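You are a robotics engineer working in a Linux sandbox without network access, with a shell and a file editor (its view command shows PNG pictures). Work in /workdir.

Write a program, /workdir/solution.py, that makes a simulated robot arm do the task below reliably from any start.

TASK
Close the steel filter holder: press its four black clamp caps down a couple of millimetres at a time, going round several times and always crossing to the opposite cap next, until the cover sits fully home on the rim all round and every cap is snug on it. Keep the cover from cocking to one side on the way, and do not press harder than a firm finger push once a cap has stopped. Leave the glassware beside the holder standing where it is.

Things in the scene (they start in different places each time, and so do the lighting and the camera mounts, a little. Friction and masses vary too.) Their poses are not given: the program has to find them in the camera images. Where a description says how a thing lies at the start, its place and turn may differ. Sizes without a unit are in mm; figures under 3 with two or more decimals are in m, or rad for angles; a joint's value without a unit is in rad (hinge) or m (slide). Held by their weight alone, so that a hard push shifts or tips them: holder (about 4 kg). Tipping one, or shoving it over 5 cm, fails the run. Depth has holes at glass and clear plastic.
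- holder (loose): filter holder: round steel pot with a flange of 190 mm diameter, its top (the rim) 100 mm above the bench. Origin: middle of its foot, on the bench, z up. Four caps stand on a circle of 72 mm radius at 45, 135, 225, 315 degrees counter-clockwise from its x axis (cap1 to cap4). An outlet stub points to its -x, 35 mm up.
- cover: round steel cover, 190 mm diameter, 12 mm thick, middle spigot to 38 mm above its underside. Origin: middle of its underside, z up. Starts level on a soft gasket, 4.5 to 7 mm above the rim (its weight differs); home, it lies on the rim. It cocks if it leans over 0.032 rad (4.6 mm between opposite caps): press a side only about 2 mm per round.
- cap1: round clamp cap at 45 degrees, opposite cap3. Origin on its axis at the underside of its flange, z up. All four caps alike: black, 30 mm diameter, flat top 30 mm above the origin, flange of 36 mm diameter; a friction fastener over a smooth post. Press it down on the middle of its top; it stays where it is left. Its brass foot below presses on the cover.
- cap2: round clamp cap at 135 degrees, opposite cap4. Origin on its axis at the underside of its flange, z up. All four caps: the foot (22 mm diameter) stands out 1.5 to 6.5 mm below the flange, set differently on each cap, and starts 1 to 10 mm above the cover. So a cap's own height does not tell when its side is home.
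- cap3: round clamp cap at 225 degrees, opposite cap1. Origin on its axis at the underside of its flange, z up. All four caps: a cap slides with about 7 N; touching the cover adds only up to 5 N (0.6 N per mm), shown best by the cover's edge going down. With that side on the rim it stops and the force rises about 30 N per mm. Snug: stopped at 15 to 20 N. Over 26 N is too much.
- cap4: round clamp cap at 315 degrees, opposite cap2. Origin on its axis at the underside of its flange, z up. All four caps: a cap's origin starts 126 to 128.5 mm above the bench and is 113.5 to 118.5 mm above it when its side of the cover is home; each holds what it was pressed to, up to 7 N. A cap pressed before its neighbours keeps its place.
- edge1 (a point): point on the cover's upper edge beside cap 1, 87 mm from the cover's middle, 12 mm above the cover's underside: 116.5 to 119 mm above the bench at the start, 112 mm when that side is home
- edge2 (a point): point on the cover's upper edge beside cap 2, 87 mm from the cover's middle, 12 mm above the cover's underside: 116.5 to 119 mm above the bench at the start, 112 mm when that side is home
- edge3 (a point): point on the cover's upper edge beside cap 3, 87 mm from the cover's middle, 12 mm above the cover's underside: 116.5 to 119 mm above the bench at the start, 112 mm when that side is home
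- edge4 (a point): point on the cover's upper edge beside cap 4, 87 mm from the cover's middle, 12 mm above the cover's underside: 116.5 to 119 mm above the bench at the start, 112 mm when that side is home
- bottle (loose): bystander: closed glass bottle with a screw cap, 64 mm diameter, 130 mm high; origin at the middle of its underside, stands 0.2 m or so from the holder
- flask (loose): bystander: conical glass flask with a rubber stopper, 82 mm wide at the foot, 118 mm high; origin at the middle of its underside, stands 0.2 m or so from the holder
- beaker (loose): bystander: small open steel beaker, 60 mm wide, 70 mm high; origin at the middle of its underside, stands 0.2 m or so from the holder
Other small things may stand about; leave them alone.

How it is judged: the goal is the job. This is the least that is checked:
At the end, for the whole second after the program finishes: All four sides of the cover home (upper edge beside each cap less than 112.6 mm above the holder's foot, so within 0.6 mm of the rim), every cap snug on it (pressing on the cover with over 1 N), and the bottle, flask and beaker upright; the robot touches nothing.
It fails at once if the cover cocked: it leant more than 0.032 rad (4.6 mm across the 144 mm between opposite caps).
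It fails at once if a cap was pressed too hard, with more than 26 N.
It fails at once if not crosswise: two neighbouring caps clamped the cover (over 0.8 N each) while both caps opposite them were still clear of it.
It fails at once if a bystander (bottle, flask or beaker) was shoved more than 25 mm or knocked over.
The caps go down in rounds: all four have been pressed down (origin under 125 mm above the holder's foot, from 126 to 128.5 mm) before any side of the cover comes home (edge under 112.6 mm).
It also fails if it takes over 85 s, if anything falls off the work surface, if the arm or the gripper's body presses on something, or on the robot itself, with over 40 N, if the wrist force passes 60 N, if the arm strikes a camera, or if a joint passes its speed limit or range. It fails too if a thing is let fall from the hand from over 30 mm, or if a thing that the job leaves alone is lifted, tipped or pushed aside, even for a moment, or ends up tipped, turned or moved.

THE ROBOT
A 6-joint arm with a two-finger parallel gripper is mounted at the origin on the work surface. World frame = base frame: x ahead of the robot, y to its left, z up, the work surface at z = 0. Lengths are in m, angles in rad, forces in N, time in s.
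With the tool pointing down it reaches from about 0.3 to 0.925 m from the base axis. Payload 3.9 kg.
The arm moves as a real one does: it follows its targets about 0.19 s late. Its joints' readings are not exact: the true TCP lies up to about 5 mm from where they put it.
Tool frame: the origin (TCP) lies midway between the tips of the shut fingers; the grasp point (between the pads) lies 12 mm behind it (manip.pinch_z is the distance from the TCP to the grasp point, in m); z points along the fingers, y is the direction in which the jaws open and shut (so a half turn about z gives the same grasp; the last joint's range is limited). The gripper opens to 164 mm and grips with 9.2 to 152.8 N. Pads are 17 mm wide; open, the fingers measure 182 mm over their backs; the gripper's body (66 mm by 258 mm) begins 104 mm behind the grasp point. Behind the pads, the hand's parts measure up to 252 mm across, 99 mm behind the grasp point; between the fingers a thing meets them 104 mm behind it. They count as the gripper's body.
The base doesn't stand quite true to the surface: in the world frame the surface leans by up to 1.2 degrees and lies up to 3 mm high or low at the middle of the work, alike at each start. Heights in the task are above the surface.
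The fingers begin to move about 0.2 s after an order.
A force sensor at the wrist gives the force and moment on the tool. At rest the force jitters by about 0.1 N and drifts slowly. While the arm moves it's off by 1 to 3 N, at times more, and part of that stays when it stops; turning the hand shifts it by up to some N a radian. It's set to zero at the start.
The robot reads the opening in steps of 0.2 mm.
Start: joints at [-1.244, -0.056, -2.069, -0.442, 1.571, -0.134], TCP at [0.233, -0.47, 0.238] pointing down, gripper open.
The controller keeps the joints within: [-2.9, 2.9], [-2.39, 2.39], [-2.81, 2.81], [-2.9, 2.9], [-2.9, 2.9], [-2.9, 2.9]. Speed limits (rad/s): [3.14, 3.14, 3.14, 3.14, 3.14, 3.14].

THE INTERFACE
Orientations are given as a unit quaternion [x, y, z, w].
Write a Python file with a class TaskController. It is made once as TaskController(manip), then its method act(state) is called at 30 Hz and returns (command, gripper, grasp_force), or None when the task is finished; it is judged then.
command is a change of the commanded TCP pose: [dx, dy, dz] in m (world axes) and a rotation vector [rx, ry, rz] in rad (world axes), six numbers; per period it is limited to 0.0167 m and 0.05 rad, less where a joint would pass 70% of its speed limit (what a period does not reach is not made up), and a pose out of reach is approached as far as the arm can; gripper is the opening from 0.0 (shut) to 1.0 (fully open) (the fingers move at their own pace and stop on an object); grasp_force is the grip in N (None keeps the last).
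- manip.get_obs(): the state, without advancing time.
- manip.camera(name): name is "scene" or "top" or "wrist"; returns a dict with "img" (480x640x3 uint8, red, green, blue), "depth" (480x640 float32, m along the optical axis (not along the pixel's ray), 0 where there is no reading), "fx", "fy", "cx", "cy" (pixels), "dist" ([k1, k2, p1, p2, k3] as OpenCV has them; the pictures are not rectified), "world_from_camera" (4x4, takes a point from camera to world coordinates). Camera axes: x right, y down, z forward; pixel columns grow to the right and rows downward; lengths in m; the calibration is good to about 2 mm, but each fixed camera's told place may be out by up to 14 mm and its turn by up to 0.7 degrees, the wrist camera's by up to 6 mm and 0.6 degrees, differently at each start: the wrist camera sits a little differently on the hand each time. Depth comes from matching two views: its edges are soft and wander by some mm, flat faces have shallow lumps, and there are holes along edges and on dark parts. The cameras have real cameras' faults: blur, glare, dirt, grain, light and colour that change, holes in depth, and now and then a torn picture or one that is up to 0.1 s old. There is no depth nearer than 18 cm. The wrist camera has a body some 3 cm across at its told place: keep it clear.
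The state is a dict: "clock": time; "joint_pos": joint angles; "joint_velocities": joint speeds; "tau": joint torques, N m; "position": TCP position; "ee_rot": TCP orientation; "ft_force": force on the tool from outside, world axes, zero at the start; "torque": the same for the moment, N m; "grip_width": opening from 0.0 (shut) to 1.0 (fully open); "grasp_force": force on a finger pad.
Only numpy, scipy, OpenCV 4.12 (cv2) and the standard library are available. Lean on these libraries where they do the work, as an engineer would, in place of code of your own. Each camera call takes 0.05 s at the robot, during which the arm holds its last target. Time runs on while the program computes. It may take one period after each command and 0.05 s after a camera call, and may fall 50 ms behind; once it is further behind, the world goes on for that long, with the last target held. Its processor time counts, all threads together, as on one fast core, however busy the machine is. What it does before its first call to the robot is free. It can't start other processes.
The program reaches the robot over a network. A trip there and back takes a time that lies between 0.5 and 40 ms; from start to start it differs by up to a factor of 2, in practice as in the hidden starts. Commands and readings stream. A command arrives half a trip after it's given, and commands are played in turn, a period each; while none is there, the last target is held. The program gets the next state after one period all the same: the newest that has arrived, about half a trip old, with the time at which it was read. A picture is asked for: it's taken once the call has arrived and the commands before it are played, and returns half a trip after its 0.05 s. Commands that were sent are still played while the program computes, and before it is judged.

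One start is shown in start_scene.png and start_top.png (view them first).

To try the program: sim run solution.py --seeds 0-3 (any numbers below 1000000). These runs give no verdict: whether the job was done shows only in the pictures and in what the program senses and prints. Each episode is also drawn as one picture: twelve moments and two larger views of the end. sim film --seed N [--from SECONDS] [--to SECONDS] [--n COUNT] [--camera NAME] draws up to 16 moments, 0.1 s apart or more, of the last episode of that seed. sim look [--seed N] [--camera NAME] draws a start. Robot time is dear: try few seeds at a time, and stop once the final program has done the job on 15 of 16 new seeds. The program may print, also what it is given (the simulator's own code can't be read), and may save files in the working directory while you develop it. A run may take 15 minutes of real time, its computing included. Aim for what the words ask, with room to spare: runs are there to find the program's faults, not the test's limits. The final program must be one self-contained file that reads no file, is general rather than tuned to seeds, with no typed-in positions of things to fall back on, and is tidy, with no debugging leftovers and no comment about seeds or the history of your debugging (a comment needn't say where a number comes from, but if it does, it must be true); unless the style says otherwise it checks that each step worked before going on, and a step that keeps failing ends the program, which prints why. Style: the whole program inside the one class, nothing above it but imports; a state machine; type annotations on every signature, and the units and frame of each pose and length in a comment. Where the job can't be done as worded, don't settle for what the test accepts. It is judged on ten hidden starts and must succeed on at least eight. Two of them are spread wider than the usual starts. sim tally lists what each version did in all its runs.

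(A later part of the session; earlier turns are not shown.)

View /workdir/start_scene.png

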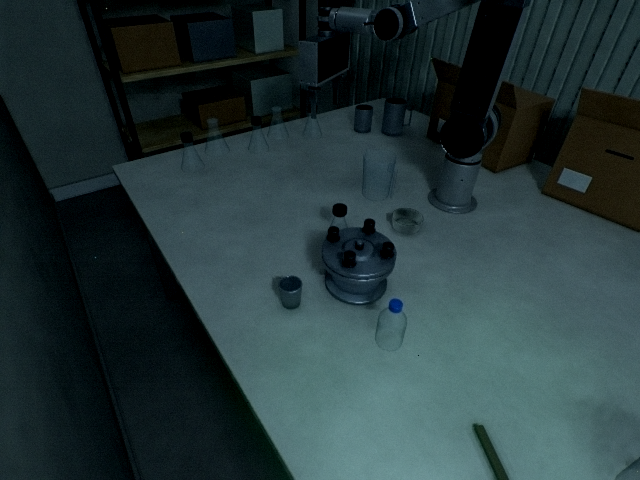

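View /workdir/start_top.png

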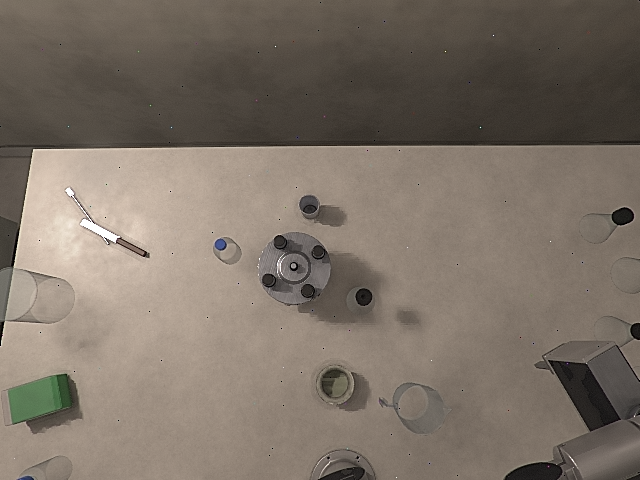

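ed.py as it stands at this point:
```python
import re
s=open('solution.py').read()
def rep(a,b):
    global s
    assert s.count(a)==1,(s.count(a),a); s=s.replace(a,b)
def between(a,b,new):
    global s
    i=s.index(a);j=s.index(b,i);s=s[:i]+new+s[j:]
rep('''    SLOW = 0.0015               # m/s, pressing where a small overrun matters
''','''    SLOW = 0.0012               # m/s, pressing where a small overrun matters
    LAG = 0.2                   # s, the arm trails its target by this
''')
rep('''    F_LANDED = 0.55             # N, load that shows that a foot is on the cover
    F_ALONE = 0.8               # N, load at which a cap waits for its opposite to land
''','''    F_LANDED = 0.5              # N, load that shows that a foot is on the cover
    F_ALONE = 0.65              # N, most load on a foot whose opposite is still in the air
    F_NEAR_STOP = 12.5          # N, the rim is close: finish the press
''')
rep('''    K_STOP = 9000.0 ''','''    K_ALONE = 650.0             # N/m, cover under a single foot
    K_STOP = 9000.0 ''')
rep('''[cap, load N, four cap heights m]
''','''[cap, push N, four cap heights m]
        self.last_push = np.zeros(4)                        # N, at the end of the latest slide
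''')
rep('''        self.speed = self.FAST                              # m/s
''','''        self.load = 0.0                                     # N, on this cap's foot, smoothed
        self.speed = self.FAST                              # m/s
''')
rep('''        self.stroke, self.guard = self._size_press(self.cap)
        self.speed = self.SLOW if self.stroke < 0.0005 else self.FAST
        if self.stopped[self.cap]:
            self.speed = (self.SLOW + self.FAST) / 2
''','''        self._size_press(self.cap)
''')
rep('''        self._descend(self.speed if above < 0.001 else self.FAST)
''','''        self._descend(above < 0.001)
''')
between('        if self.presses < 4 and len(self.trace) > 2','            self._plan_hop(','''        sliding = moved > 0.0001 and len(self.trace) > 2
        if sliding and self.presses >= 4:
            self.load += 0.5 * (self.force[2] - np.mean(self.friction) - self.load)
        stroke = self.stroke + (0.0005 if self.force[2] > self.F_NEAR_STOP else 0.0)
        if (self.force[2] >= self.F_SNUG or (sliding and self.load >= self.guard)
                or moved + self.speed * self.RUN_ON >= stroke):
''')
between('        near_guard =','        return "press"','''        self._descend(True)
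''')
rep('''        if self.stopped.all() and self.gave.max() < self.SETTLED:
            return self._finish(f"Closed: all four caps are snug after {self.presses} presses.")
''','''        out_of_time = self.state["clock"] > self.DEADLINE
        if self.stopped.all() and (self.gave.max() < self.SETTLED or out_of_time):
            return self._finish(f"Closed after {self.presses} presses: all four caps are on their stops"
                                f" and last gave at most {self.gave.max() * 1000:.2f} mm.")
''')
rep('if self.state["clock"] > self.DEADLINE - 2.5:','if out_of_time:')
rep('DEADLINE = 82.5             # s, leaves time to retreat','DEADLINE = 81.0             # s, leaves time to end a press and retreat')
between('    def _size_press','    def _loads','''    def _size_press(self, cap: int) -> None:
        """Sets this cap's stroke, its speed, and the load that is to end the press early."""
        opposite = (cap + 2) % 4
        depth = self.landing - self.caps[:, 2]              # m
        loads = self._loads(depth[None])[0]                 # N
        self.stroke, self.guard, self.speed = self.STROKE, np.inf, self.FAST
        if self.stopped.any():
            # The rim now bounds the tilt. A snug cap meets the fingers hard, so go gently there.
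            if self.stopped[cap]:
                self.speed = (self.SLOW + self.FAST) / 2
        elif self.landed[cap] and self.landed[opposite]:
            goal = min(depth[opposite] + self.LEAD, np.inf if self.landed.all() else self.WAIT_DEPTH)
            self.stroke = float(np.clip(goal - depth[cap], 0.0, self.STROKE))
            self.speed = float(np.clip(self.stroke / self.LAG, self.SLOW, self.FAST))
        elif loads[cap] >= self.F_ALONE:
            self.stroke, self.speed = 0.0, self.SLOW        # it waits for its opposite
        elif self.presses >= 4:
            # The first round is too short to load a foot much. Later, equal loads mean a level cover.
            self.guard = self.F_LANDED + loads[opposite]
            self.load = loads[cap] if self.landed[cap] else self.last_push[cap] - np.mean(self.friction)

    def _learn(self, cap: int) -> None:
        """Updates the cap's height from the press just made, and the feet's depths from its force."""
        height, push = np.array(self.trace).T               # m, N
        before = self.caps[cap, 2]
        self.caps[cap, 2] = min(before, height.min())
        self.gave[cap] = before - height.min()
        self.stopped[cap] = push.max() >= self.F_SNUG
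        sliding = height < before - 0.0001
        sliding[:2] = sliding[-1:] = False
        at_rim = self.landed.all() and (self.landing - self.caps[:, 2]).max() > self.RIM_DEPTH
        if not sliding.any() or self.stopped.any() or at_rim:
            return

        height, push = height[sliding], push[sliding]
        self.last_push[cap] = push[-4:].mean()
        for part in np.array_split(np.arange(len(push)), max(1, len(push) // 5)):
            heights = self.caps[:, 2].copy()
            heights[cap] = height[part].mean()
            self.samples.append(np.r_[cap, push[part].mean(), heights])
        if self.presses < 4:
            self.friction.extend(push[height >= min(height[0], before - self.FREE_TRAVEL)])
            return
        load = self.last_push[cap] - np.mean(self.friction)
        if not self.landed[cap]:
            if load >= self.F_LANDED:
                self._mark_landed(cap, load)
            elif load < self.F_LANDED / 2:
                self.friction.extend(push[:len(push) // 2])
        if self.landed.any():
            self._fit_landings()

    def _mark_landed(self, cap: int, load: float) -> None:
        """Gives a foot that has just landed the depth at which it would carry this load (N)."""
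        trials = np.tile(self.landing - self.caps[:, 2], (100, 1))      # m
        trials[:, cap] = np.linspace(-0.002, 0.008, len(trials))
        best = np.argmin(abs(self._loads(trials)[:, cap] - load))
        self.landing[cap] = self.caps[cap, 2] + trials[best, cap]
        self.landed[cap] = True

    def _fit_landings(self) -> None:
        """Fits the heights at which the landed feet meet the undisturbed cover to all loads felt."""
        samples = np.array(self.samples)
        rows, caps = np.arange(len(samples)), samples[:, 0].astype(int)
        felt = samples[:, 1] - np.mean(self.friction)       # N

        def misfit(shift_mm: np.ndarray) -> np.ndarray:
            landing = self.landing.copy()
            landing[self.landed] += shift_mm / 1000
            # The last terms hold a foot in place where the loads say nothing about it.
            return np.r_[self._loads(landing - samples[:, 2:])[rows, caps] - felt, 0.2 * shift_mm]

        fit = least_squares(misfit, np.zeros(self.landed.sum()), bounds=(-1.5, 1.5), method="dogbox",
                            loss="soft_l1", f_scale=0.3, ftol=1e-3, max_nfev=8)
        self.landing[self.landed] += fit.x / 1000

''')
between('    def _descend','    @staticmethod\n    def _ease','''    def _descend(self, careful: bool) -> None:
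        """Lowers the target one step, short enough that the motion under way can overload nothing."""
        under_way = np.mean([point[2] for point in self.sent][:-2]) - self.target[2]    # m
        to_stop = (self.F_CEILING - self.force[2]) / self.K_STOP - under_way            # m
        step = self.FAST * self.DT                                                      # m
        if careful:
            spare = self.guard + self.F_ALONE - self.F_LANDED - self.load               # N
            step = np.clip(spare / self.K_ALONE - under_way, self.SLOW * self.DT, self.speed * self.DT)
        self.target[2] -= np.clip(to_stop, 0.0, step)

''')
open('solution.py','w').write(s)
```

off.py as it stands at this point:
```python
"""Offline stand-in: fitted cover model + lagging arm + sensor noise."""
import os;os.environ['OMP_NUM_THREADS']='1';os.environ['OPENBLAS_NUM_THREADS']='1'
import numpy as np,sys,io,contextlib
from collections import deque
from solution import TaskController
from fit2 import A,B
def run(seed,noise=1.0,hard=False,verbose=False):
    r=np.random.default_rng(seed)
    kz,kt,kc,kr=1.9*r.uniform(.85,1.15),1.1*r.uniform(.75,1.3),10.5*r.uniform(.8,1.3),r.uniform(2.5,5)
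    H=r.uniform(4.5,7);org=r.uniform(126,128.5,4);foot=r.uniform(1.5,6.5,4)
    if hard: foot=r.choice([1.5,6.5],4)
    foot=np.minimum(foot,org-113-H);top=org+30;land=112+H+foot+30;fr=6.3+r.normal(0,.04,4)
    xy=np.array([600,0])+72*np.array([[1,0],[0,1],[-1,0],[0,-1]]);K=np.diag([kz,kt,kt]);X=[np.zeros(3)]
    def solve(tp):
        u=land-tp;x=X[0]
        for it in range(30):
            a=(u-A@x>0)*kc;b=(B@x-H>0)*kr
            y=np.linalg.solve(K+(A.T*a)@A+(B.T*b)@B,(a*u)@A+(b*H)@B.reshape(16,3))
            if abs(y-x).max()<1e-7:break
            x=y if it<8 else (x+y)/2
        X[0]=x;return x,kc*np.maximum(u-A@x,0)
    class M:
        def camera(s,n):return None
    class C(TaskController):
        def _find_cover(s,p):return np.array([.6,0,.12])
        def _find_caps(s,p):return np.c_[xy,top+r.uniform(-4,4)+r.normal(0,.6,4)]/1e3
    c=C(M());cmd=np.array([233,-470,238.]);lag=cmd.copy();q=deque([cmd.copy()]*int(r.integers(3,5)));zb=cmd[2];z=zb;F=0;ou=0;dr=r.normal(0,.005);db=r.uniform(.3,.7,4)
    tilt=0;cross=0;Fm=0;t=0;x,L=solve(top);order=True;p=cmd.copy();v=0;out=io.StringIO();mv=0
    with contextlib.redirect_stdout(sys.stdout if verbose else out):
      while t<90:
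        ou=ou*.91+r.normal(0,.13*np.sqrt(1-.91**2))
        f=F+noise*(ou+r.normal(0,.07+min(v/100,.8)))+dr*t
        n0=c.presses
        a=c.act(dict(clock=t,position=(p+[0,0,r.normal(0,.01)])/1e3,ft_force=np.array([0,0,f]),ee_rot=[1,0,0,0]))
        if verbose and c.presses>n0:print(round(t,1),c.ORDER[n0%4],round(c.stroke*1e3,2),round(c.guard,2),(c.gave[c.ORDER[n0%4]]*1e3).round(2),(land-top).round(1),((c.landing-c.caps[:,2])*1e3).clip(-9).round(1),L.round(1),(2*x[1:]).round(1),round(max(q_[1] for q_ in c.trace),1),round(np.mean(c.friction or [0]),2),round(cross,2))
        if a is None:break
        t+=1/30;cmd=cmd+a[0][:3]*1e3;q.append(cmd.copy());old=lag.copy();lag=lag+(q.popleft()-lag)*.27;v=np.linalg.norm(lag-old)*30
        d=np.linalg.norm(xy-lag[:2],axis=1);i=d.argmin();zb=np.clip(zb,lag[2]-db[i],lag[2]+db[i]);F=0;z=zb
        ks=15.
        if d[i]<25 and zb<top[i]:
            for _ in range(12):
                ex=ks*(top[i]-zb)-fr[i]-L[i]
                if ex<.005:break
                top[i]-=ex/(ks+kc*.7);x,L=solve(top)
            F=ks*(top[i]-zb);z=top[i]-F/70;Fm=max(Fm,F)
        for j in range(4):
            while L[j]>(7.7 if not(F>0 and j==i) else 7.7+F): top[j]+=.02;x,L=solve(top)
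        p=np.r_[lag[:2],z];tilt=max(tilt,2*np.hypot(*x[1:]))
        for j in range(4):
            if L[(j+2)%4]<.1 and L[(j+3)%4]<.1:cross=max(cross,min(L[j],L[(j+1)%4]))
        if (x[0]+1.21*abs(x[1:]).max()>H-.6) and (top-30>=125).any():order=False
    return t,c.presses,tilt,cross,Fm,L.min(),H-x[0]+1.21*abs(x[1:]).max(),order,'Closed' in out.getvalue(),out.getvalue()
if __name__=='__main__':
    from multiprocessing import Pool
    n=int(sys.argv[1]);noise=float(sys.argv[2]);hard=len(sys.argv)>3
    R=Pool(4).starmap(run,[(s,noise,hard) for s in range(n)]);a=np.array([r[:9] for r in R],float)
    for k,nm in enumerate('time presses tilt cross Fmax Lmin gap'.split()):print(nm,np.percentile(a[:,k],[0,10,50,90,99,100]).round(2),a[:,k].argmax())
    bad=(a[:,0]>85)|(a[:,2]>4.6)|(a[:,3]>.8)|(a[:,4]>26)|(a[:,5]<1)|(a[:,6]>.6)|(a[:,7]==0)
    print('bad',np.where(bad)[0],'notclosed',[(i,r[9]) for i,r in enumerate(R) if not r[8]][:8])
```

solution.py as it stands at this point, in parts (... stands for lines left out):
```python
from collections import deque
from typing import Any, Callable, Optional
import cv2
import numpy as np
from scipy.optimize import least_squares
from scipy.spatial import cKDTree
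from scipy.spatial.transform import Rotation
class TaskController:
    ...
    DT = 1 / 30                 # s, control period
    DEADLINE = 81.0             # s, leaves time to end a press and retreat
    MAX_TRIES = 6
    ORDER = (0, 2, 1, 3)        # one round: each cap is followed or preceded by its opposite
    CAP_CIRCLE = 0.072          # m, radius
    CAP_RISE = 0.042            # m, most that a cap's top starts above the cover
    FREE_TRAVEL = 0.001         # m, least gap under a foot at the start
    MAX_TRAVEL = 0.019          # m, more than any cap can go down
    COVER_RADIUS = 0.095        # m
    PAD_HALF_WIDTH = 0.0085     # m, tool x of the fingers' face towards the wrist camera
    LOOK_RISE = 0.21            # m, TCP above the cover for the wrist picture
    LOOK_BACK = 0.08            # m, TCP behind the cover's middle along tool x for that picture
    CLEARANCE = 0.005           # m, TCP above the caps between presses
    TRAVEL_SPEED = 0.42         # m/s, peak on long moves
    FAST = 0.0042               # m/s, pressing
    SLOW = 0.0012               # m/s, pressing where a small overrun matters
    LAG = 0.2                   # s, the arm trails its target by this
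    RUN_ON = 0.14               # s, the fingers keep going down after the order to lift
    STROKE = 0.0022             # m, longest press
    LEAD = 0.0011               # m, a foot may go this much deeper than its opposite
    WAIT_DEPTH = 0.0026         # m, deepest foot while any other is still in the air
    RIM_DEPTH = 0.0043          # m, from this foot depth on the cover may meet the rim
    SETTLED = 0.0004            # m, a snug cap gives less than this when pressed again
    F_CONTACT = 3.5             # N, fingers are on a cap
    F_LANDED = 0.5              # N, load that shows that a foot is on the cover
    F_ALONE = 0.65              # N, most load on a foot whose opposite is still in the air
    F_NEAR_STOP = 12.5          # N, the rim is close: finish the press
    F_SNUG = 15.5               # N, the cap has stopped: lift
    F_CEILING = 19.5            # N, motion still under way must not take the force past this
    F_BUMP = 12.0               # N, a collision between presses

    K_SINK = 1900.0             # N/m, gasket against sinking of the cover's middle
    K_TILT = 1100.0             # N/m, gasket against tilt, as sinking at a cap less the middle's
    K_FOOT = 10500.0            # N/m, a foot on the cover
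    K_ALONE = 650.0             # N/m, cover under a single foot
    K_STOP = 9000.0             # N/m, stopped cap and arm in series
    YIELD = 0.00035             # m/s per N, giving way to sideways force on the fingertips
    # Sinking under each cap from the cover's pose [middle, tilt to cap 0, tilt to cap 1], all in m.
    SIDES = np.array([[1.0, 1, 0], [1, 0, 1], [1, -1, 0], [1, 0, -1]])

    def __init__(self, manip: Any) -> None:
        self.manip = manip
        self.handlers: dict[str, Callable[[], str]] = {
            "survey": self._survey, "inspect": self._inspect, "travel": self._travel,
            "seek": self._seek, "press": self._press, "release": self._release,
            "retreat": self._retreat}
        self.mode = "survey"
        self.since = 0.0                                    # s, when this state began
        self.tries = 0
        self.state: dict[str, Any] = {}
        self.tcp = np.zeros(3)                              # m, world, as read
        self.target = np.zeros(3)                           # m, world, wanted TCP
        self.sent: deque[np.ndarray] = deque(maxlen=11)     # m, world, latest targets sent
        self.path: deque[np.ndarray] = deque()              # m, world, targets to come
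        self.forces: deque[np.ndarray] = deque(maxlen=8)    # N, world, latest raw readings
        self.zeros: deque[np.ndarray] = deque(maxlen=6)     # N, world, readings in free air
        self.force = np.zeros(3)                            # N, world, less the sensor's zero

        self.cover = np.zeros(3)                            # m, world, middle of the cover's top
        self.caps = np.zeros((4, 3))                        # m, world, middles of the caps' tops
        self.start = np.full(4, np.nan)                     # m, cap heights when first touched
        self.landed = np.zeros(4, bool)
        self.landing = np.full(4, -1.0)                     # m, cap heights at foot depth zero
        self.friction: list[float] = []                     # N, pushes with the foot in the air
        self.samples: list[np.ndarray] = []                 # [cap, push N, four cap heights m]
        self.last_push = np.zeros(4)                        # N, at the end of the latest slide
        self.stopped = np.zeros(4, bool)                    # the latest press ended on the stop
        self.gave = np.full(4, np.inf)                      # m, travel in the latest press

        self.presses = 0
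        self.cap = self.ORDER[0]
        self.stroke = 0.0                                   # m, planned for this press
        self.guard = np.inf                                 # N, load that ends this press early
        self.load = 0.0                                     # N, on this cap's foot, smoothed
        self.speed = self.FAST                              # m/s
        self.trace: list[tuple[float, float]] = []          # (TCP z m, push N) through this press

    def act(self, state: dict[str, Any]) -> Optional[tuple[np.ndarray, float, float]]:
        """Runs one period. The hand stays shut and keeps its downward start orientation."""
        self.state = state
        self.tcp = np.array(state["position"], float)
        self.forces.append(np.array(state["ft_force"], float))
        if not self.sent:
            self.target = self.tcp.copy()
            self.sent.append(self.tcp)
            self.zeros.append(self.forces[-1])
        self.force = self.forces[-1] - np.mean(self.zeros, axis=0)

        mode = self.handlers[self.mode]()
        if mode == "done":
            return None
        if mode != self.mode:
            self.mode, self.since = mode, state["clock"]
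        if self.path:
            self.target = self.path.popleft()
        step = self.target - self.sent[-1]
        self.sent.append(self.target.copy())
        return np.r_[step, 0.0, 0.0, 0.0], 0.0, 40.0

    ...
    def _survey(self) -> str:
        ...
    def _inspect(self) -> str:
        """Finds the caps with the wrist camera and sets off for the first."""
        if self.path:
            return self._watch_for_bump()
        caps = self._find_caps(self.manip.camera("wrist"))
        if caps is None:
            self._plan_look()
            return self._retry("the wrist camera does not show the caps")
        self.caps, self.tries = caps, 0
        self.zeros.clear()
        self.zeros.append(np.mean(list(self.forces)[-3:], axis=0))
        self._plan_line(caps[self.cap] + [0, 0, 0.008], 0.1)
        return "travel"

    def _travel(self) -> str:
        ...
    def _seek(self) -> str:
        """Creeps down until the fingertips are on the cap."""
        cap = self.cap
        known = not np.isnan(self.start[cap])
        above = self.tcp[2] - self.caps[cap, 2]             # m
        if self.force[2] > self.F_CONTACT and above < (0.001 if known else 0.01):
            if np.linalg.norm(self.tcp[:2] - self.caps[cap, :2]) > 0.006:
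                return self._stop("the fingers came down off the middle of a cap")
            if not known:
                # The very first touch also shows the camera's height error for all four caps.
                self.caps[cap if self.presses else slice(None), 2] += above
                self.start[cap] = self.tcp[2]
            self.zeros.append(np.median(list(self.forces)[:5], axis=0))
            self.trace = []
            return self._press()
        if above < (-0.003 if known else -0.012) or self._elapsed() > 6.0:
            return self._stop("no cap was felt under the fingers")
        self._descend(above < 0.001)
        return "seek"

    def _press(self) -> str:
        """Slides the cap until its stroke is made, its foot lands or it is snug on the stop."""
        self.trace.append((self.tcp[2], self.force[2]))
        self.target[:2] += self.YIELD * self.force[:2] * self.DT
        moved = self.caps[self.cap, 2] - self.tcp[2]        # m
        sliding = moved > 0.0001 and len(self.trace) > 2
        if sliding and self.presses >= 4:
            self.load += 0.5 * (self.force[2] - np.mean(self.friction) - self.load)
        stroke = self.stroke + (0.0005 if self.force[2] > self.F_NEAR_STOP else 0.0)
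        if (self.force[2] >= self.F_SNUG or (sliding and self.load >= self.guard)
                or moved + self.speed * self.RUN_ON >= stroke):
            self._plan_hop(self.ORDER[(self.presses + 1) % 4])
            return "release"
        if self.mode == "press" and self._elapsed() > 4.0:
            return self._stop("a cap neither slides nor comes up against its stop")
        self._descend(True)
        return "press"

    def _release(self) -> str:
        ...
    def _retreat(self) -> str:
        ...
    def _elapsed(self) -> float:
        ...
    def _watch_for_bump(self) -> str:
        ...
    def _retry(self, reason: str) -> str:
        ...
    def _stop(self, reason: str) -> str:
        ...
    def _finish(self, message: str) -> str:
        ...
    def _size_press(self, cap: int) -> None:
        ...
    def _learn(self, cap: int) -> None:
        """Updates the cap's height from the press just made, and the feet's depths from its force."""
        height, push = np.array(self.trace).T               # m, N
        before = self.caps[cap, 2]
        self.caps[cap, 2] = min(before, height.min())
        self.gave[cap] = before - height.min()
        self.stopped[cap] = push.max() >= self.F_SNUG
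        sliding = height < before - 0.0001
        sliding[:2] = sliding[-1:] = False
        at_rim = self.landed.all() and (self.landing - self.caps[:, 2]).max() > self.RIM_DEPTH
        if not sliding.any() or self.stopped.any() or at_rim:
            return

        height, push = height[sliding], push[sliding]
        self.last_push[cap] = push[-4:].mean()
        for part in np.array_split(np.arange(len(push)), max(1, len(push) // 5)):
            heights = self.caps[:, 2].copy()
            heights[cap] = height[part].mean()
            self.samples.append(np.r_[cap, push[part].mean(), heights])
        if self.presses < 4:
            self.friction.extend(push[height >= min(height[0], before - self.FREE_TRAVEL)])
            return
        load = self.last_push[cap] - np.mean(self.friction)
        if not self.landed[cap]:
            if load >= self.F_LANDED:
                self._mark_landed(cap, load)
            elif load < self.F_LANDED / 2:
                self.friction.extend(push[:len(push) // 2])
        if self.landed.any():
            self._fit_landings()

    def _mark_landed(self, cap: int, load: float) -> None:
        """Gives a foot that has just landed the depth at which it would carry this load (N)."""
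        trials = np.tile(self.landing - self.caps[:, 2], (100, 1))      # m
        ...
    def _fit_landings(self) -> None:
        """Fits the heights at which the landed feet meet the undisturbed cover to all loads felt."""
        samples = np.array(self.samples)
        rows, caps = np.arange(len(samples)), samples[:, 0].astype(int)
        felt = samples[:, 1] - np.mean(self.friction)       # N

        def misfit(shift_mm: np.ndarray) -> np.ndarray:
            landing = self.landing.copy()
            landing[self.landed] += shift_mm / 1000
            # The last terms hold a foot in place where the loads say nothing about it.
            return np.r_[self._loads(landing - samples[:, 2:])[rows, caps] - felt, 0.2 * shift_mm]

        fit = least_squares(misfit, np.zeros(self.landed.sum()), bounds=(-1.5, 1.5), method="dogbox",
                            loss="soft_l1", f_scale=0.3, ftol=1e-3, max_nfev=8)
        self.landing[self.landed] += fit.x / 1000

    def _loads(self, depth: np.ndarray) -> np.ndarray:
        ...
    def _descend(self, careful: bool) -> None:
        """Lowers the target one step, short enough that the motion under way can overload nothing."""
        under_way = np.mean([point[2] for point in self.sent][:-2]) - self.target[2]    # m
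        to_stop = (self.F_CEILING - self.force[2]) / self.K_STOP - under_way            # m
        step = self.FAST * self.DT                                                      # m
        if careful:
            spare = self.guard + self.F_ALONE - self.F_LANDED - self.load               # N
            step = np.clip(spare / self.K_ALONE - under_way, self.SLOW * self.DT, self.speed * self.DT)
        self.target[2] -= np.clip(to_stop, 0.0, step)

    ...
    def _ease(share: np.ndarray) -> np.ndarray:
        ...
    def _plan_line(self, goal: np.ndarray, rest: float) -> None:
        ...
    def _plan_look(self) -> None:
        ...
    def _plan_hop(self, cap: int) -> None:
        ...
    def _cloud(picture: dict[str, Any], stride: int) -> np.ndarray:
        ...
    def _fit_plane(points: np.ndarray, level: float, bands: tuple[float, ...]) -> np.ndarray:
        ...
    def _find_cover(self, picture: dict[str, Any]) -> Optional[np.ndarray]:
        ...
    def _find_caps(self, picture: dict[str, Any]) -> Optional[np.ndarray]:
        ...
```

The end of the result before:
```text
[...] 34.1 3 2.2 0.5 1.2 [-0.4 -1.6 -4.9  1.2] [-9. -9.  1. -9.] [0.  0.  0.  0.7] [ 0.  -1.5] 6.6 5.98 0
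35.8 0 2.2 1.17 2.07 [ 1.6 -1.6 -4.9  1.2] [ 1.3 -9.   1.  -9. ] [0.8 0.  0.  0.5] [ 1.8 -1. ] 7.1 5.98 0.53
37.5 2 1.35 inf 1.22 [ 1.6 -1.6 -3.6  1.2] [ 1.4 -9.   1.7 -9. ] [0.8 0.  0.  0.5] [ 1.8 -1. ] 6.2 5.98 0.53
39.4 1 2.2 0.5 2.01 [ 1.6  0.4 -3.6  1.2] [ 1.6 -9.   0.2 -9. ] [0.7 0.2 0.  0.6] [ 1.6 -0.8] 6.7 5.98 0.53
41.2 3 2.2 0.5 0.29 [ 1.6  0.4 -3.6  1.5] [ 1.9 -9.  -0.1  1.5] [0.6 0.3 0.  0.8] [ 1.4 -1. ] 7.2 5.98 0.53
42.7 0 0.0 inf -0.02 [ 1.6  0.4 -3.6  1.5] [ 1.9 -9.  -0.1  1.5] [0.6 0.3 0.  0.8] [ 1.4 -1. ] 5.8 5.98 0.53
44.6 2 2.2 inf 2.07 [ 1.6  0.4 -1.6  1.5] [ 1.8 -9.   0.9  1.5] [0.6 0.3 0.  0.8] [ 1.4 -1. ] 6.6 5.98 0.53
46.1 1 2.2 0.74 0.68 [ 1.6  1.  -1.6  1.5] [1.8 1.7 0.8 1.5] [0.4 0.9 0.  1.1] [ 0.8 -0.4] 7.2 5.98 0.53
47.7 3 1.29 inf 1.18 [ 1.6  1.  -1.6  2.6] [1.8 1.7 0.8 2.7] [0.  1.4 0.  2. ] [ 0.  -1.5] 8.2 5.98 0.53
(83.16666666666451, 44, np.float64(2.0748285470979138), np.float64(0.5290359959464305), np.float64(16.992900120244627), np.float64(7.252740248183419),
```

```bash
cd /workdir; cat > edlib.py <<'E'
s=open('solution.py').read()
def rep(a,b):
    global s
    assert s.count(a)==1,(s.count(a),a); s=s.replace(a,b)
def between(a,b,new):
    global s
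    i=s.index(a);j=s.index(b,i);s=s[:i]+new+s[j:]
def save(): open('solution.py','w').write(s)
E
cat > ed.py <<'E'
from edlib import *
rep('''        self.forces: deque[np.ndarray] = deque(maxlen=8)    # N, world, latest raw readings
        self.zeros: deque[np.ndarray] = deque(maxlen=6)     # N, world, readings in free air
''','''        self.zero = np.zeros(3)                             # N, world, reading at rest in free air
''')
rep('''        self.forces.append(np.array(state["ft_force"], float))
''','''        self.force = np.array(state["ft_force"], float) - self.zero
''')
rep('''            self.zeros.append(self.forces[-1])
        self.force = self.forces[-1] - np.mean(self.zeros, axis=0)
''','')
rep('''        self.zeros.clear()
        self.zeros.append(np.mean(list(self.forces)[-3:], axis=0))
''','''        self.zero = self.zero + self.force
''')
rep('''            self.zeros.append(np.median(list(self.forces)[:5], axis=0))
''','')
rep('''        self.friction: list[float] = []                     # N, pushes with the foot in the air
''','''        self.friction: deque[float] = deque(maxlen=8)       # N, latest pushes with the foot in the air
''')
rep('[cap, push N, four','[cap, load N, four')
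rep('''        if self.force[2] > self.F_CONTACT and above < (0.001 if known else 0.01):
''','''        arrived = self._elapsed() > self.LAG and above < (0.001 if known else 0.01)
        if arrived and self.force[2] > self.F_CONTACT:
''')
between('        sliding = moved >','            self._plan_hop(','''        if self.guard < np.inf:
            load = self.force[2] - np.mean(self.friction)   # N, too low until the cap slides
            if moved > 0.0001 and len(self.trace) > 2:
                self.load += 0.5 * (load - self.load)
            loaded = min(load, self.load) >= self.guard
        else:
            loaded = False
        stroke = self.stroke + (0.0005 if self.force[2] > self.F_NEAR_STOP else 0.0)
        if self.force[2] >= self.F_SNUG or loaded or moved + self.speed * self.RUN_ON >= stroke:
''')
between('        for part in np.array_split','        if self.landed.any():\n            self._fit','''        if self.presses < 4:
            self.friction.append(push[height >= min(height[0], before - self.FREE_TRAVEL)].mean())
            return
        friction = np.mean(self.friction)
        for part in np.array_split(np.arange(len(push)), max(1, len(push) // 5)):
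            heights = self.caps[:, 2].copy()
            heights[cap] = height[part].mean()
            self.samples.append(np.r_[cap, push[part].mean() - friction, heights])
        load = self.last_push[cap] - friction
        if not self.landed[cap]:
            if load >= self.F_LANDED:
                self._mark_landed(cap, load)
            elif load < 0.7 * self.F_LANDED:
                self.friction.append(push[:len(push) // 2 + 1].mean())
''')
rep('''        felt = samples[:, 1] - np.mean(self.friction)       # N
''','')
rep('- felt,','- samples[:, 1],')
rep('K_ALONE = 650.0             # N/m, cover under a single foot','K_LANDING = 900.0           # N/m, cover under a foot that has just landed')
rep('self.K_ALONE','self.K_LANDING')
save()
E
python3 ed.py; sed -i 's/round(np.mean(c.friction or \[0\]),2)/round(np.mean(c.friction or [0]),2)/; s/    class C(TaskController):/    class C(TaskController):\n        locals().update(eval(os.environ.get("P","{}")))/' off.py
for P in '{}' 'dict(F_LANDED=.42,F_ALONE=.6)' 'dict(F_LANDED=.45,F_ALONE=.6,SLOW=.001,K_LANDING=800.)'; do echo $P; P=$P python3 off.py 400 1;  P=$P python3 off.py 200 1.3 hard; done
```

```text
{}
time [57.3  63.32 69.87 75.47 78.67 82.4 ] 102
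presses [28. 31. 35. 39. 40. 41.] 102
tilt [1.19 1.4  1.67 2.04 2.48 3.36] 272
cross [0.   0.   0.22 0.58 0.78 0.84] 68
Fmax [15.98 16.66 17.23 17.8  18.46 18.78] 111
Lmin [6.84 7.15 7.32 7.43 7.5  7.54] 153
gap [-0.49 -0.4  -0.3  -0.24 -0.21 -0.2 ] 257
bad [ 68 126 159] notclosed []
time [51.67 64.14 72.72 79.51 82.4  82.77] 76
presses [25. 33. 37. 40. 43. 43.] 46
tilt [1.11 1.43 1.73 2.33 3.13 4.08] 134
cross [0.   0.   0.17 0.69 0.81 0.83] 32
Fmax [15.97 16.65 17.37 17.84 18.22 18.28] 173
Lmin [6.84 7.17 7.32 7.43 7.49 7.5 ] 73
gap [-0.5  -0.39 -0.3  -0.24 -0.21 -0.2 ] 176
bad [ 32  37 109] notclosed []
dict(F_LANDED=.42,F_ALONE=.6)
time [55.43 63.52 70.45 76.91 81.11 83.17] 139
presses [27. 31. 35. 39. 41. 42.] 6
tilt [1.07 1.35 1.59 1.96 2.5  3.62] 309
cross [0.   0.   0.19 0.54 0.72 0.76] 102
Fmax [16.16 16.67 17.24 17.81 18.39 18.68] 391
Lmin [6.21 7.15 7.33 7.43 7.5  7.55] 299
gap [-0.49 -0.39 -0.3  -0.24 -0.21 -0.19] 257
bad [] notclosed []
time [53.2  64.99 73.1  80.61 82.5  83.17] 85
presses [26. 33. 37. 41. 43. 44.] 85
tilt [1.18 1.42 1.7  2.29 3.74 5.58] 52
cross [0.   0.   0.18 0.64 0.93 7.02] 52
Fmax [16.13 16.67 17.33 17.91 18.25 18.33] 176
Lmin [0.98 7.16 7.31 7.42 7.48 7.51] 73
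gap [-0.5  -0.39 -0.3  -0.24 -0.21 -0.05] 76
bad [19 36 52 53 76] notclosed [(76, 'Gave up: out of time with 3 caps on their stops.\n')]
dict(F_LANDED=.45,F_ALONE=.6,SLOW=.001,K_LANDING=800.)
time [57.17 62.59 69.57 74.94 78.48 80.73] 217
presses [28. 31. 35. 38. 39. 41.] 217
tilt [1.15 1.38 1.64 1.99 2.73 4.71] 309
cross [0.   0.   0.23 0.57 0.75 6.77] 309
Fmax [16.06 16.67 17.26 17.85 18.34 18.49] 112
Lmin [6.87 7.16 7.32 7.44 7.5  7.52] 1
gap [-0.48 -0.39 -0.3  -0.24 -0.21 -0.2 ] 257
bad [ 11 309] notclosed []
time [51.67 64.34 72.58 79.26 82.7  82.87] 94
presses [25.  32.9 37.  40.  43.  43. ] 46
tilt [1.08 1.45 1.71 2.24 3.34 4.19] 142
cross [0.   0.   0.14 0.63 0.82 1.05] 41
Fmax [15.99 16.68 17.32 17.85 18.2  18.29] 146
Lmin [5.42 7.16 7.32 7.43 7.49 7.55] 178
gap [-0.5  -0.39 -0.3  -0.24 -0.21 -0.17] 43
bad [ 37  41 187] notclosed [(43, 'Gave up: out of time with 3 caps on their stops.\n')]
```

```bash
cd /workdir; P='dict(F_LANDED=.45,F_ALONE=.6,SLOW=.001,K_LANDING=800.)' python3 -c "
import off,numpy as np
np.set_printoptions(linewidth=170,suppress=True)
print(off.run(309,verbose=True))" | cut -c1-150;  P='dict(F_LANDED=.42,F_ALONE=.6)' python3 -c "
import off,numpy as np
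np.set_printoptions(linewidth=170,suppress=True)
print(off.run(52,1.3,True,verbose=True))" | cut -c1-150; python3 -c "
import off,numpy as np
np.set_printoptions(linewidth=170,suppress=True)
print(off.run(134,1.3,True,verbose=True))" | cut -c1-150
```

```text
6.0 0 2.2 inf 2.12 [-5.8 -7.2 -4.5 -5.2] [-9. -9. -9. -9.] [0. 0. 0. 0.] [0. 0.] 6.5 6.28 0
8.5 2 2.2 inf 2.03 [-5.8 -7.2 -2.5 -5.2] [-9. -9. -9. -9.] [0. 0. 0. 0.] [0. 0.] 6.9 6.3 0
11.0 1 2.2 inf 2.17 [-5.8 -5.1 -2.5 -5.2] [-9. -9. -9. -9.] [0. 0. 0. 0.] [0. 0.] 6.5 6.28 0
13.5 3 2.2 inf 2.05 [-5.8 -5.1 -2.5 -3.2] [-9. -9. -9. -9.] [0. 0. 0. 0.] [0. 0.] 6.7 6.34 0
15.4 0 2.2 0.45 1.86 [-4.  -5.1 -2.5 -3.2] [-9. -9. -9. -9.] [0. 0. 0. 0.] [0. 0.] 6.6 6.35 0
17.2 2 2.2 0.45 0.93 [-4.  -5.1 -1.6 -3.2] [-9. -9. -9. -9.] [0. 0. 0. 0.] [0. 0.] 6.9 6.35 0
19.2 1 2.2 0.45 2.04 [-4.  -3.  -1.6 -3.2] [-9. -9. -9. -9.] [0. 0. 0. 0.] [0. 0.] 6.5 6.36 0
21.2 3 2.2 0.45 2.06 [-4.  -3.  -1.6 -1.1] [-9. -9. -9. -9.] [0. 0. 0. 0.] [0. 0.] 6.6 6.33 0
23.2 0 2.2 0.45 1.1 [-2.9 -3.  -1.6 -1.1] [ 0.9 -9.  -9.  -9. ] [0. 0. 0. 0.] [0. 0.] 6.9 6.33 0
25.0 2 2.2 1.06 2.11 [-2.9 -3.   0.6 -1.1] [ 0.9 -9.  -9.  -9. ] [0.  0.  0.3 0. ] [-0.7  0. ] 7.0 6.33 0
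27.0 1 2.2 0.45 1.91 [-2.9 -1.1  0.6 -1.1] [ 0.9 -9.  -9.  -9. ] [0.  0.  0.3 0. ] [-0.7  0. ] 6.6 6.34 0
29.2 3 2.2 0.45 1.86 [-2.9 -1.1  0.6  0.8] [ 0.9 -9.  -9.   1.1] [0.  0.  0.2 0.4] [-0.4 -0.8] 7.0 6.34 0.23
31.2 0 2.2 0.45 0.48 [-2.4 -1.1  0.6  0.8] [ 1.3 -9.  -9.   1.1] [0.  0.  0.2 0.4] [-0.4 -0.8] 6.8 6.34 0.23
33.2 2 2.2 1.11 1.71 [-2.4 -1.1  2.3  0.8] [ 1.3 -9.   1.7  1. ] [0.  0.  1.2 0. ] [-2.9 -0.1] 7.6 6.34 0.31
35.4 1 2.2 0.45 1.85 [-2.4  0.7  2.3  0.8] [ 1.3 -9.   1.7  1. ] [0.  0.  1.2 0. ] [-2.8 -0. ] 6.7 6.37 0.31
37.2 3 2.2 0.45 0.74 [-2.4  0.7  2.3  1.5] [ 1.3 -9.   1.7  1.9] [0.  0.3 1.  0.6] [-2.2 -0.7] 7.3 6.37 0.31
38.7 0 1.33 inf 1.18 [-1.2  0.7  2.3  1.5] [ 2.2 -9.   1.7  1.8] [0.  0.3 1.  0.6] [-2.2 -0.7] 6.9 6.37 0.31
40.3 2 0.94 inf 0.79 [-1.2  0.7  3.   1.5] [ 2.2 -9.   2.3  1.8] [0.  0.  1.6 0.3] [-3.6 -0.7] 8.2 6.37 0.39
42.0 1 2.2 0.45 0.71 [-1.2  1.4  3.   1.5] [2.2 2.6 2.4 1.5] [0.  0.6 1.3 0.6] [-3.  -0.1] 7.2 6.37 0.39
43.9 3 2.17 inf 2.03 [-1.2  1.4  3.   3.5] [1.8 2.6 2.4 3.2] [0.  1.3 0.6 2.2] [-1.3 -2. ] 8.9 6.37 0.39
45.5 0 1.62 inf 1.55 [0.3 1.4 3.  3.5] [3.4 2.7 2.4 3.2] [0.  1.3 0.6 2.2] [-1.3 -2. ] 7.0 6.37 0.39
47.4 2 2.12 inf 1.92 [0.3 1.4 4.9 3.5] [3.4 2.6 4.1 3.2] [0.3 0.  4.  1.7] [-4.3 -1.9] 10.6 6.37 0.39
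49.0 1 1.68 inf 1.5 [0.3 2.9 4.9 3.5] [3.5 4.2 4.1 3.2] [0.  1.7 2.1 2.1] [-3.4 -0.6] 8.5 6.37 0.39
50.9 3 2.13 inf 1.95 [0.3 2.9 4.9 5.4] [3.5 4.2 4.1 5.1] [0.  1.3 3.6 6.1] [-1.5 -2.1] 12.8 6.37 0.39
52.6 0 1.7 inf 1.55 [1.9 2.9 4.9 5.4] [5.  4.2 4.1 5.1] [0.  1.3 3.6 6.1] [-1.5 -2.1] 6.9 6.37 0.39
54.4 2 2.04 inf 1.14 [1.9 2.9 5.6 5.4] [5.  4.2 5.2 5.1] [0.  0.1 7.7 6.8] [-2.2 -2. ] 16.6 6.37 6.77
56.2 1 2.2 inf 2.07 [1.9 5.  5.6 5.4] [5.  6.3 5.2 5.1] [0.  3.1 4.4 5. ] [-0.7 -0.3] 10.1 6.37 6.77
58.0 3 2.2 inf 0.8 [1.9 5.  5.6 5.8] [5.  6.3 5.2 5.9] [0.  2.7 4.5 7.6] [-0.5 -0.5] 17.5 6.37 6.77
59.8 0 2.2 inf 2.12 [4.  5.  5.6 5.8] [7.2 6.3 5.2 5.9] [0.  2.7 4.5 7.6] [-0.5 -0.5] 7.1 6.37 6.77
61.5 2 2.2 inf 0.28 [4.  5.  6.  5.8] [7.2 6.3 5.5 5.9] [0.  2.3 7.6 7.5] [-0.7 -0.5] 17.0 6.37 6.77
63.3 1 2.2 inf 1.27 [4.  5.9 6.  5.8] [7.2 7.6 5.5 5.9] [0.  7.5 6.9 7.2] [-0.3  0. ] 17.1 6.37 6.77
65.0 3 2.2 inf -0.0 [4.  5.8 6.  5.9] [7.2 7.6 5.5 5.9] [0.  7.4 6.9 7.6] [-0.3 -0. ] 17.1 6.37 6.77
66.8 0 2.2 inf 1.93 [5.8 5.8 6.  5.9] [9.1 7.6 5.5 5.9] [6.2 6.4 7.4 6.7] [-0. -0.] 13.5 6.37 6.77
68.4 2 2.2 inf -0.01 [5.8 5.8 6.  5.9] [9.1 7.6 5.5 5.9] [6.2 6.4 7.5 6.6] [-0. -0.] 16.9 6.37 6.77
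70.1 1 2.2 inf 0.16 [5.8 6.  6.  5.9] [9.1 7.7 5.5 5.9] [6.  7.7 7.3 6.8] [-0.  0.] 17.3 6.37 6.77
71.8 3 2.2 inf 0.08 [5.8 5.9 6.  6. ] [9.1 7.7 5.5 6. ] [6.  7.3 7.3 7.6] [-0. -0.] 16.9 6.37 6.77
73.4 0 2.2 inf 0.47 [6.  5.9 6.  6. ] [9.6 7.7 5.5 6. ] [7.7 7.1 7.4 7.3] [ 0. -0.] 17.1 6.37 6.77
75.0 2 2.2 inf -0.01 [6.  5.9 6.  6. ] [9.6 7.7 5.5 6. ] [7.5 7.1 7.6 7.3] [-0. -0.] 17.1 6.37 6.77
76.6 1 2.2 inf -0.07 [6. 6. 6. 6.] [9.6 7.7 5.5 6. ] [7.4 7.7 7.5 7.3] [-0.  0.] 17.2 6.37 6.77
78.3 3 2.2 inf 0.06 [6. 6. 6. 6.] [9.6 7.7 5.5 6.1] [7.4 7.3 7.6 7.6] [-0. -0.] 17.2 6.37 6.77
Closed after 41 presses: all four caps are on their stops and last gave at most 0.06 mm.
80.0 0 2.2 inf 0.02 [6. 6. 6. 6.] [9.6 7.7 5.5 6.1] [7.6 7.3 7.4 7.6] [ 0. -0.] 17.3 6.37 6.77
(80.66666666666465, 41, np.float64(4.710115671168267), np.float64(6.7744219236796726), np.float64(16.776654293155246), np.float64(7.30513585694873), n
6.2 0 2.2 inf 2.12 [-7.  -7.6 -1.7 -2.2] [-9. -9. -9. -9.] [0. 0. 0. 0.] [0. 0.] 7.0 6.66 0
8.5 2 2.2 inf 2.12 [-7.  -7.6  0.4 -2.2] [-9. -9. -9. -9.] [0.  0.  0.3 0. ] [-0.5  0. ] 7.0 6.64 0
10.2 1 2.2 inf 2.06 [-7.  -5.6  0.4 -2.2] [-9. -9. -9. -9.] [0.  0.  0.3 0. ] [-0.5  0. ] 6.5 6.47 0
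12.4 3 2.2 inf 2.11 [-7.  -5.6  0.4 -0.2] [-9. -9. -9. -9.] [0.  0.  0.3 0. ] [-0.5  0. ] 6.8 6.47 0
14.2 0 2.2 0.42 1.08 [-5.9 -5.6  0.4 -0.2] [ 0.9 -9.  -9.  -9. ] [0.  0.  0.3 0. ] [-0.5  0. ] 7.2 6.47 0
15.8 2 2.2 1.02 0.75 [-5.9 -5.6  1.2 -0.2] [ 0.7 -9.   1.5 -9. ] [0.  0.  0.8 0. ] [-1.4  0. ] 7.9 6.47 0
17.6 1 2.2 0.42 1.92 [-5.9 -3.7  1.2 -0.2] [ 0.7 -9.   1.5 -9. ] [0.  0.  0.8 0. ] [-1.4  0. ] 7.0 6.48 0
19.5 3 2.2 0.42 0.85 [-5.9 -3.7  1.2  0.7] [ 0.9 -9.   1.5  1.8] [0.  0.  0.7 0.2] [-1.2 -0.4] 7.3 6.48 0.23
21.1 0 1.64 inf 1.5 [-4.4 -3.7  1.2  0.7] [ 0.9 -9.   1.7  1.5] [0.  0.  0.7 0.2] [-1.2 -0.4] 6.6 6.48 0.23
22.9 2 0.35 inf 0.31 [-4.4 -3.7  1.5  0.7] [-0.1 -9.   1.9  1.3] [0.  0.  1.  0.1] [-1.6 -0.3] 7.9 6.48 0.23
24.7 1 2.2 0.91 1.99 [-4.4 -1.7  1.5  0.7] [-0.1  1.3  1.9  1.3] [0.  0.  1.  0.1] [-1.6 -0.3] 7.1 6.48 0.23
26.3 3 1.1 inf 1.02 [-4.4 -1.7  1.5  1.7] [-0.2  1.3  1.9  2.2] [0.  0.  0.7 0.9] [-1.2 -1.6] 7.8 6.48 0.72
28.1 0 2.2 inf 2.05 [-2.3 -1.7  1.5  1.7] [1.7 1.3 1.9 2.2] [0.  0.  0.7 0.9] [-1.2 -1.6] 7.1 6.48 0.72
29.6 2 0.92 inf 0.76 [-2.3 -1.7  2.2  1.7] [1.7 1.2 2.5 2.2] [0.  0.  1.3 0.7] [-2.2 -1.2] 8.1 6.48 0.86
31.3 1 2.07 inf 1.97 [-2.3  0.3  2.2  1.7] [1.3 2.9 2.5 2.2] [0.  0.  1.3 0.7] [-2.2 -1.2] 7.5 6.48 0.86
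33.1 3 1.82 inf 1.64 [-2.3  0.3  2.2  3.3] [1.1 3.4 2.3 2.7] [0.  0.5 0.6 2.2] [-1.  -2.9] 9.1 6.48 1.08
34.9 0 2.2 inf 2.04 [-0.3  0.3  2.2  3.3] [3.4 3.5 2.1 2.7] [0.  0.5 0.6 2.2] [-1.  -2.9] 7.4 6.48 1.08
36.8 2 2.2 inf 2.11 [-0.3  0.3  4.3  3.3] [3.3 3.5 4.2 2.5] [0.  0.  2.5 1.4] [-4.2 -2.4] 9.4 6.48 1.68
38.2 1 0.08 inf -0.03 [-0.3  0.3  4.3  3.3] [3.3 3.5 4.2 2.5] [0.  0.  2.5 1.4] [-4.2 -2.4] 5.6 6.48 1.68
40.1 3 2.12 inf 1.99 [-0.3  0.3  4.3  5.3] [3.3 3.5 4.2 4.5] [0.  0.  2.3 3.6] [-3.  -4.7] 10.5 6.48 2.26
41.9 0 1.99 inf 1.89 [1.6 0.3 4.3 5.3] [5.2 3.5 4.2 4.5] [0.6 0.  2.3 3. ] [-2.6 -4.4] 7.7 6.48 2.26
43.8 2 2.1 inf 1.93 [1.6 0.3 6.2 5.3] [5.2 3.5 6.1 4.5] [0.2 0.  6.8 4.4] [-4.  -2.7] 13.5 6.48 2.26
45.5 1 2.07 inf 1.97 [1.6 2.2 6.2 5.3] [5.2 5.4 6.1 4.5] [0.2 0.  6.8 4.4] [-4.  -2.7] 7.6 6.48 2.26
47.5 3 2.09 inf 1.54 [1.6 2.2 6.2 6.4] [5.2 5.4 6.1 6. ] [0.  0.  7.  7.6] [-3.  -3.2] 16.1 6.48 7.02
49.3 0 2.2 inf 2.12 [3.7 2.2 6.2 6.4] [7.3 5.4 6.1 6. ] [1.5 0.  6.5 6.1] [-2.1 -2.5] 9.0 6.48 7.02
51.0 2 2.2 inf 0.59 [3.7 2.2 6.5 6.4] [7.3 5.4 6.7 6. ] [1.4 0.  7.6 6.2] [-2.2 -2.2] 16.1 6.48 7.02
52.7 1 2.2 inf 2.05 [3.7 4.3 6.5 6.4] [7.3 7.5 6.7 6. ] [0.  2.1 6.1 6.9] [-2.1 -1.7] 9.2 6.48 7.02
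54.4 3 2.2 inf 0.14 [3.7 4.3 6.5 6.5] [7.3 7.5 6.7 6.1] [0.  2.  6.1 7.6] [-1.9 -1.8] 16.3 6.48 7.02
56.3 0 2.2 inf 2.11 [5.8 4.3 6.5 6.5] [9.4 7.5 6.7 6.1] [4.1 0.  6.6 4.7] [-0.5 -0.9] 11.3 6.48 7.02
58.0 2 2.2 inf 0.23 [5.8 4.3 6.7 6.5] [9.4 7.5 6.9 6.1] [4.  0.  7.7 4.7] [-0.6 -0.8] 16.4 6.48 7.02
59.8 1 2.2 inf 2.01 [5.8 6.2 6.7 6.5] [9.4 9.5 6.9 6.1] [0.9 4.3 6.  5.8] [-0.5 -0.2] 11.4 6.48 7.02
61.5 3 2.2 inf 0.15 [5.8 6.2 6.7 6.8] [9.4 9.5 6.9 6.3] [0.4 4.5 5.7 7.6] [-0.5 -0.3] 16.7 6.48 7.02
63.4 0 2.2 inf 1.48 [6.9 6.2 6.7 6.8] [10.9  9.5  6.9  6.3] [7.6 2.3 6.7 6. ] [ 0.1 -0.2] 17.2 6.48 7.02
65.1 2 2.2 inf 0.08 [6.8 6.2 6.8 6.8] [10.9  9.5  7.   6.3] [7.4 2.2 7.6 5.9] [-0.  -0.2] 16.7 6.48 7.02
66.8 1 2.2 inf 1.06 [6.8 7.  6.8 6.8] [10.9 10.6  7.   6.3] [6.4 7.7 6.6 6.5] [-0.   0.1] 17.1 6.48 7.02
68.5 3 2.2 inf 0.15 [6.8 6.9 6.8 7. ] [10.9 10.6  7.   6.4] [6.2 7.4 6.4 7.6] [-0. -0.] 17.0 6.48 7.02
70.2 0 2.2 inf 0.09 [7.2 6.9 6.8 7. ] [11.  10.6  7.   6.4] [9.4 6.7 6.8 7. ] [ 0.2 -0. ] 17.0 6.48 7.02
71.9 2 2.2 inf 0.16 [7.  6.9 7.  7. ] [11.  10.6  7.2  6.4] [7.5 6.9 7.7 7.2] [-0. -0.] 16.9 6.48 7.02
Closed after 39 presses: all four caps are on their stops and last gave at most 0.16 mm.
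73.5 1 2.2 inf 0.04 [7. 7. 7. 7.] [11.  10.6  7.2  6.4] [7.3 7.6 7.5 7.3] [-0.  0.] 17.2 6.48 7.02
(74.16666666666502, 39, np.float64(5.575840417326827), np.float64(7.019454733318399), np.float64(16.125751093744043), np.float64(7.28211837437191), np
7.3 0 2.2 inf 2.09 [-2.2 -9.1 -3.9 -2.7] [-9. -9. -9. -9.] [0. 0. 0. 0.] [0. 0.] 6.5 6.14 0
9.6 2 2.2 inf 2.16 [-2.2 -9.1 -1.8 -2.7] [-9. -9. -9. -9.] [0. 0. 0. 0.] [0. 0.] 6.3 6.03 0
11.8 1 2.2 inf 2.13 [-2.2 -7.  -1.8 -2.7] [-9. -9. -9. -9.] [0. 0. 0. 0.] [0. 0.] 6.3 6.06 0
14.3 3 2.2 inf 2.14 [-2.2 -7.  -1.8 -0.6] [-9. -9. -9. -9.] [0. 0. 0. 0.] [0. 0.] 6.6 6.13 0
16.3 0 2.2 0.5 1.98 [-0.2 -7.  -1.8 -0.6] [-9. -9. -9. -9.] [0. 0. 0. 0.] [0. 0.] 6.4 6.13 0
18.1 2 2.2 0.5 2.0 [-0.2 -7.   0.3 -0.6] [-9. -9. -9. -9.] [0.  0.  0.2 0. ] [-0.3  0. ] 6.5 6.12 0
20.1 1 2.2 0.5 1.89 [-0.2 -5.1  0.3 -0.6] [-9. -9. -9. -9.] [0.  0.  0.2 0. ] [-0.3  0. ] 6.7 6.11 0
22.2 3 2.2 0.5 1.42 [-0.2 -5.1  0.3  0.8] [-9. -9. -9.  1.] [0.  0.  0.  0.5] [-0.  -0.9] 6.9 6.11 0.12
23.8 0 2.2 0.5 0.92 [ 0.7 -5.1  0.3  0.8] [ 1.3 -9.  -9.   1. ] [0.5 0.  0.2 0.3] [ 0.4 -0.6] 6.9 6.11 0.16
25.4 2 2.2 1.22 1.0 [ 0.7 -5.1  1.2  0.8] [ 1.2 -9.   1.7  1.2] [0.8 0.  1.1 0. ] [-0.5  0. ] 7.8 6.11 0.16
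27.5 1 2.2 0.5 1.07 [ 0.7 -4.1  1.2  0.8] [1.1 2.  1.7 0.7] [0.8 0.  1.1 0. ] [-0.5  0. ] 6.9 6.11 0.16
29.2 3 2.2 inf 2.05 [ 0.7 -4.1  1.2  2.8] [1.2 2.1 1.7 2.4] [0.  0.  0.3 1.8] [-0.5 -3.3] 8.2 6.11 0.38
30.8 0 1.63 inf 1.58 [ 2.3 -4.1  1.2  2.8] [3.  2.1 1.5 2.4] [1.5 0.  0.9 1.2] [ 1. -2.] 7.4 6.11 0.38
32.7 2 2.2 inf 2.02 [ 2.3 -4.1  3.2  2.8] [3.  2.1 3.3 2.3] [2.4 0.  2.9 0.3] [-0.9 -0.4] 9.3 6.11 0.38
34.2 1 1.35 inf 1.23 [ 2.3 -2.8  3.2  2.8] [3.  3.3 3.3 2.3] [2.4 0.  2.9 0.3] [-0.9 -0.4] 6.3 6.11 0.38
36.1 3 2.07 inf 1.99 [ 2.3 -2.8  3.2  4.8] [3.  3.3 3.3 4.3] [1.4 0.  2.  2.2] [-0.9 -4. ] 9.0 6.11 0.38
37.6 0 1.38 inf 1.21 [ 3.5 -2.8  3.2  4.8] [4.2 3.3 3.3 4.3] [2.6 0.  2.5 1.7] [ 0.2 -3. ] 8.9 6.11 0.38
39.4 2 2.03 inf 1.92 [ 3.5 -2.8  5.1  4.8] [4.2 3.3 5.2 4.3] [3.4 0.  4.4 1. ] [-1.5 -1.5] 10.7 6.11 0.38
41.1 1 2.12 inf 2.05 [ 3.5 -0.8  5.1  4.8] [4.2 5.3 5.2 4.3] [3.4 0.  4.4 1. ] [-1.5 -1.5] 6.2 6.11 0.38
43.1 3 2.13 inf 1.68 [ 3.5 -0.8  5.1  5.9] [4.2 5.3 5.2 6. ] [1.5 0.  5.4 7.6] [-1.3 -2.5] 17.0 6.11 0.38
44.9 0 2.2 inf 2.06 [ 5.5 -0.8  5.1  5.9] [6.3 5.3 5.2 6. ] [5.5 0.  4.  5.7] [ 0.3 -1.1] 12.0 6.11 0.38
46.7 2 2.2 inf 1.42 [ 5.5 -0.8  6.5  5.9] [6.3 5.3 6.6 6. ] [ 4.2  0.  10.8  5.3] [-0.4 -0.3] 17.4 6.11 0.38
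48.5 1 2.2 inf 2.11 [5.5 1.3 6.  5.9] [6.3 7.4 6.6 6. ] [4.4 0.  7.7 5.5] [-0.2 -0.4] 6.5 6.11 0.38
50.2 3 2.2 inf 0.18 [5.5 1.3 6.  6.2] [6.3 7.4 6.6 6.2] [4.2 0.  7.6 7.6] [-0.2 -0.5] 16.9 6.11 0.38
51.8 0 2.2 inf 0.98 [6.1 1.3 6.  6.2] [7.3 7.4 6.6 6.2] [7.6 0.  7.3 7.4] [ 0.  -0.3] 17.3 6.11 0.38
53.4 2 2.2 inf -0.01 [6.1 1.3 6.1 6.2] [7.3 7.4 6.6 6.2] [7.4 0.  7.7 7.3] [-0.  -0.3] 17.0 6.11 0.38
55.1 1 2.2 inf 2.06 [6.1 3.4 6.1 6.2] [7.3 9.5 6.6 6.2] [7.4 0.  7.7 7.3] [-0.  -0.3] 6.6 6.11 0.38
56.8 3 2.2 inf 0.02 [6.1 3.4 6.1 6.2] [7.3 9.5 6.6 6.2] [7.4 0.  7.6 7.7] [-0.  -0.3] 17.1 6.11 0.38
58.2 0 2.2 inf -0.02 [6.1 3.4 6.1 6.2] [7.3 9.5 6.6 6.2] [7.6 0.  7.5 7.7] [ 0.  -0.3] 16.9 6.11 0.38
59.8 2 2.2 inf 0.0 [6.1 3.4 6.1 6.2] [7.3 9.5 6.6 6.2] [7.4 0.  7.7 7.7] [-0.  -0.3] 16.9 6.11 0.38
61.6 1 2.2 inf 2.11 [6.1 5.5 6.1 6.2] [ 7.3 11.6  6.6  6.2] [7.2 1.7 7.4 7.6] [-0.  -0.2] 7.7 6.11 0.38
63.3 3 2.2 inf 0.02 [6.1 5.5 6.1 6.2] [ 7.3 11.6  6.6  6.2] [7.2 1.7 7.5 7.6] [-0.  -0.2] 17.2 6.11 0.38
64.8 0 2.2 inf 0.05 [6.1 5.5 6.1 6.2] [ 7.3 11.6  6.6  6.2] [7.6 1.7 7.5 7.5] [ 0.  -0.2] 17.0 6.11 0.38
66.4 2 2.2 inf -0.02 [6.1 5.5 6.1 6.2] [ 7.3 11.6  6.6  6.2] [7.4 1.7 7.6 7.5] [-0.  -0.2] 17.0 6.11 0.38
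68.2 1 2.2 inf 1.19 [6.1 6.2 6.1 6.1] [ 7.3 12.8  6.6  6.2] [6.7 7.7 6.9 7.4] [-0.  0.] 17.3 6.11 0.38
69.8 3 2.2 inf -0.06 [6.1 6.2 6.1 6.2] [ 7.3 12.8  6.6  6.2] [6.7 7.5 6.9 7.6] [-0. -0.] 17.0 6.11 0.38
71.3 0 2.2 inf 0.07 [6.2 6.2 6.1 6.2] [ 7.4 12.8  6.6  6.2] [7.6 7.4 7.  7.5] [ 0. -0.] 16.8 6.11 0.38
73.0 2 2.2 inf 0.07 [6.2 6.2 6.2 6.2] [ 7.4 12.8  6.7  6.2] [7.5 7.3 7.6 7.4] [-0. -0.] 17.1 6.11 0.38
Closed after 39 presses: all four caps are on their stops and last gave at most 0.07 mm.
74.5 1 2.2 inf -0.01 [6.2 6.2 6.2 6.2] [ 7.4 12.8  6.7  6.2] [7.4 7.6 7.6 7.4] [-0.  0.] 17.3 6.11 0.38
(75.1999999999983, 39, np.float64(4.077630045449902), np.float64(0.3764728952190267), np.float64(17.102737124601646), np.float64(7.421435296211048), n
```

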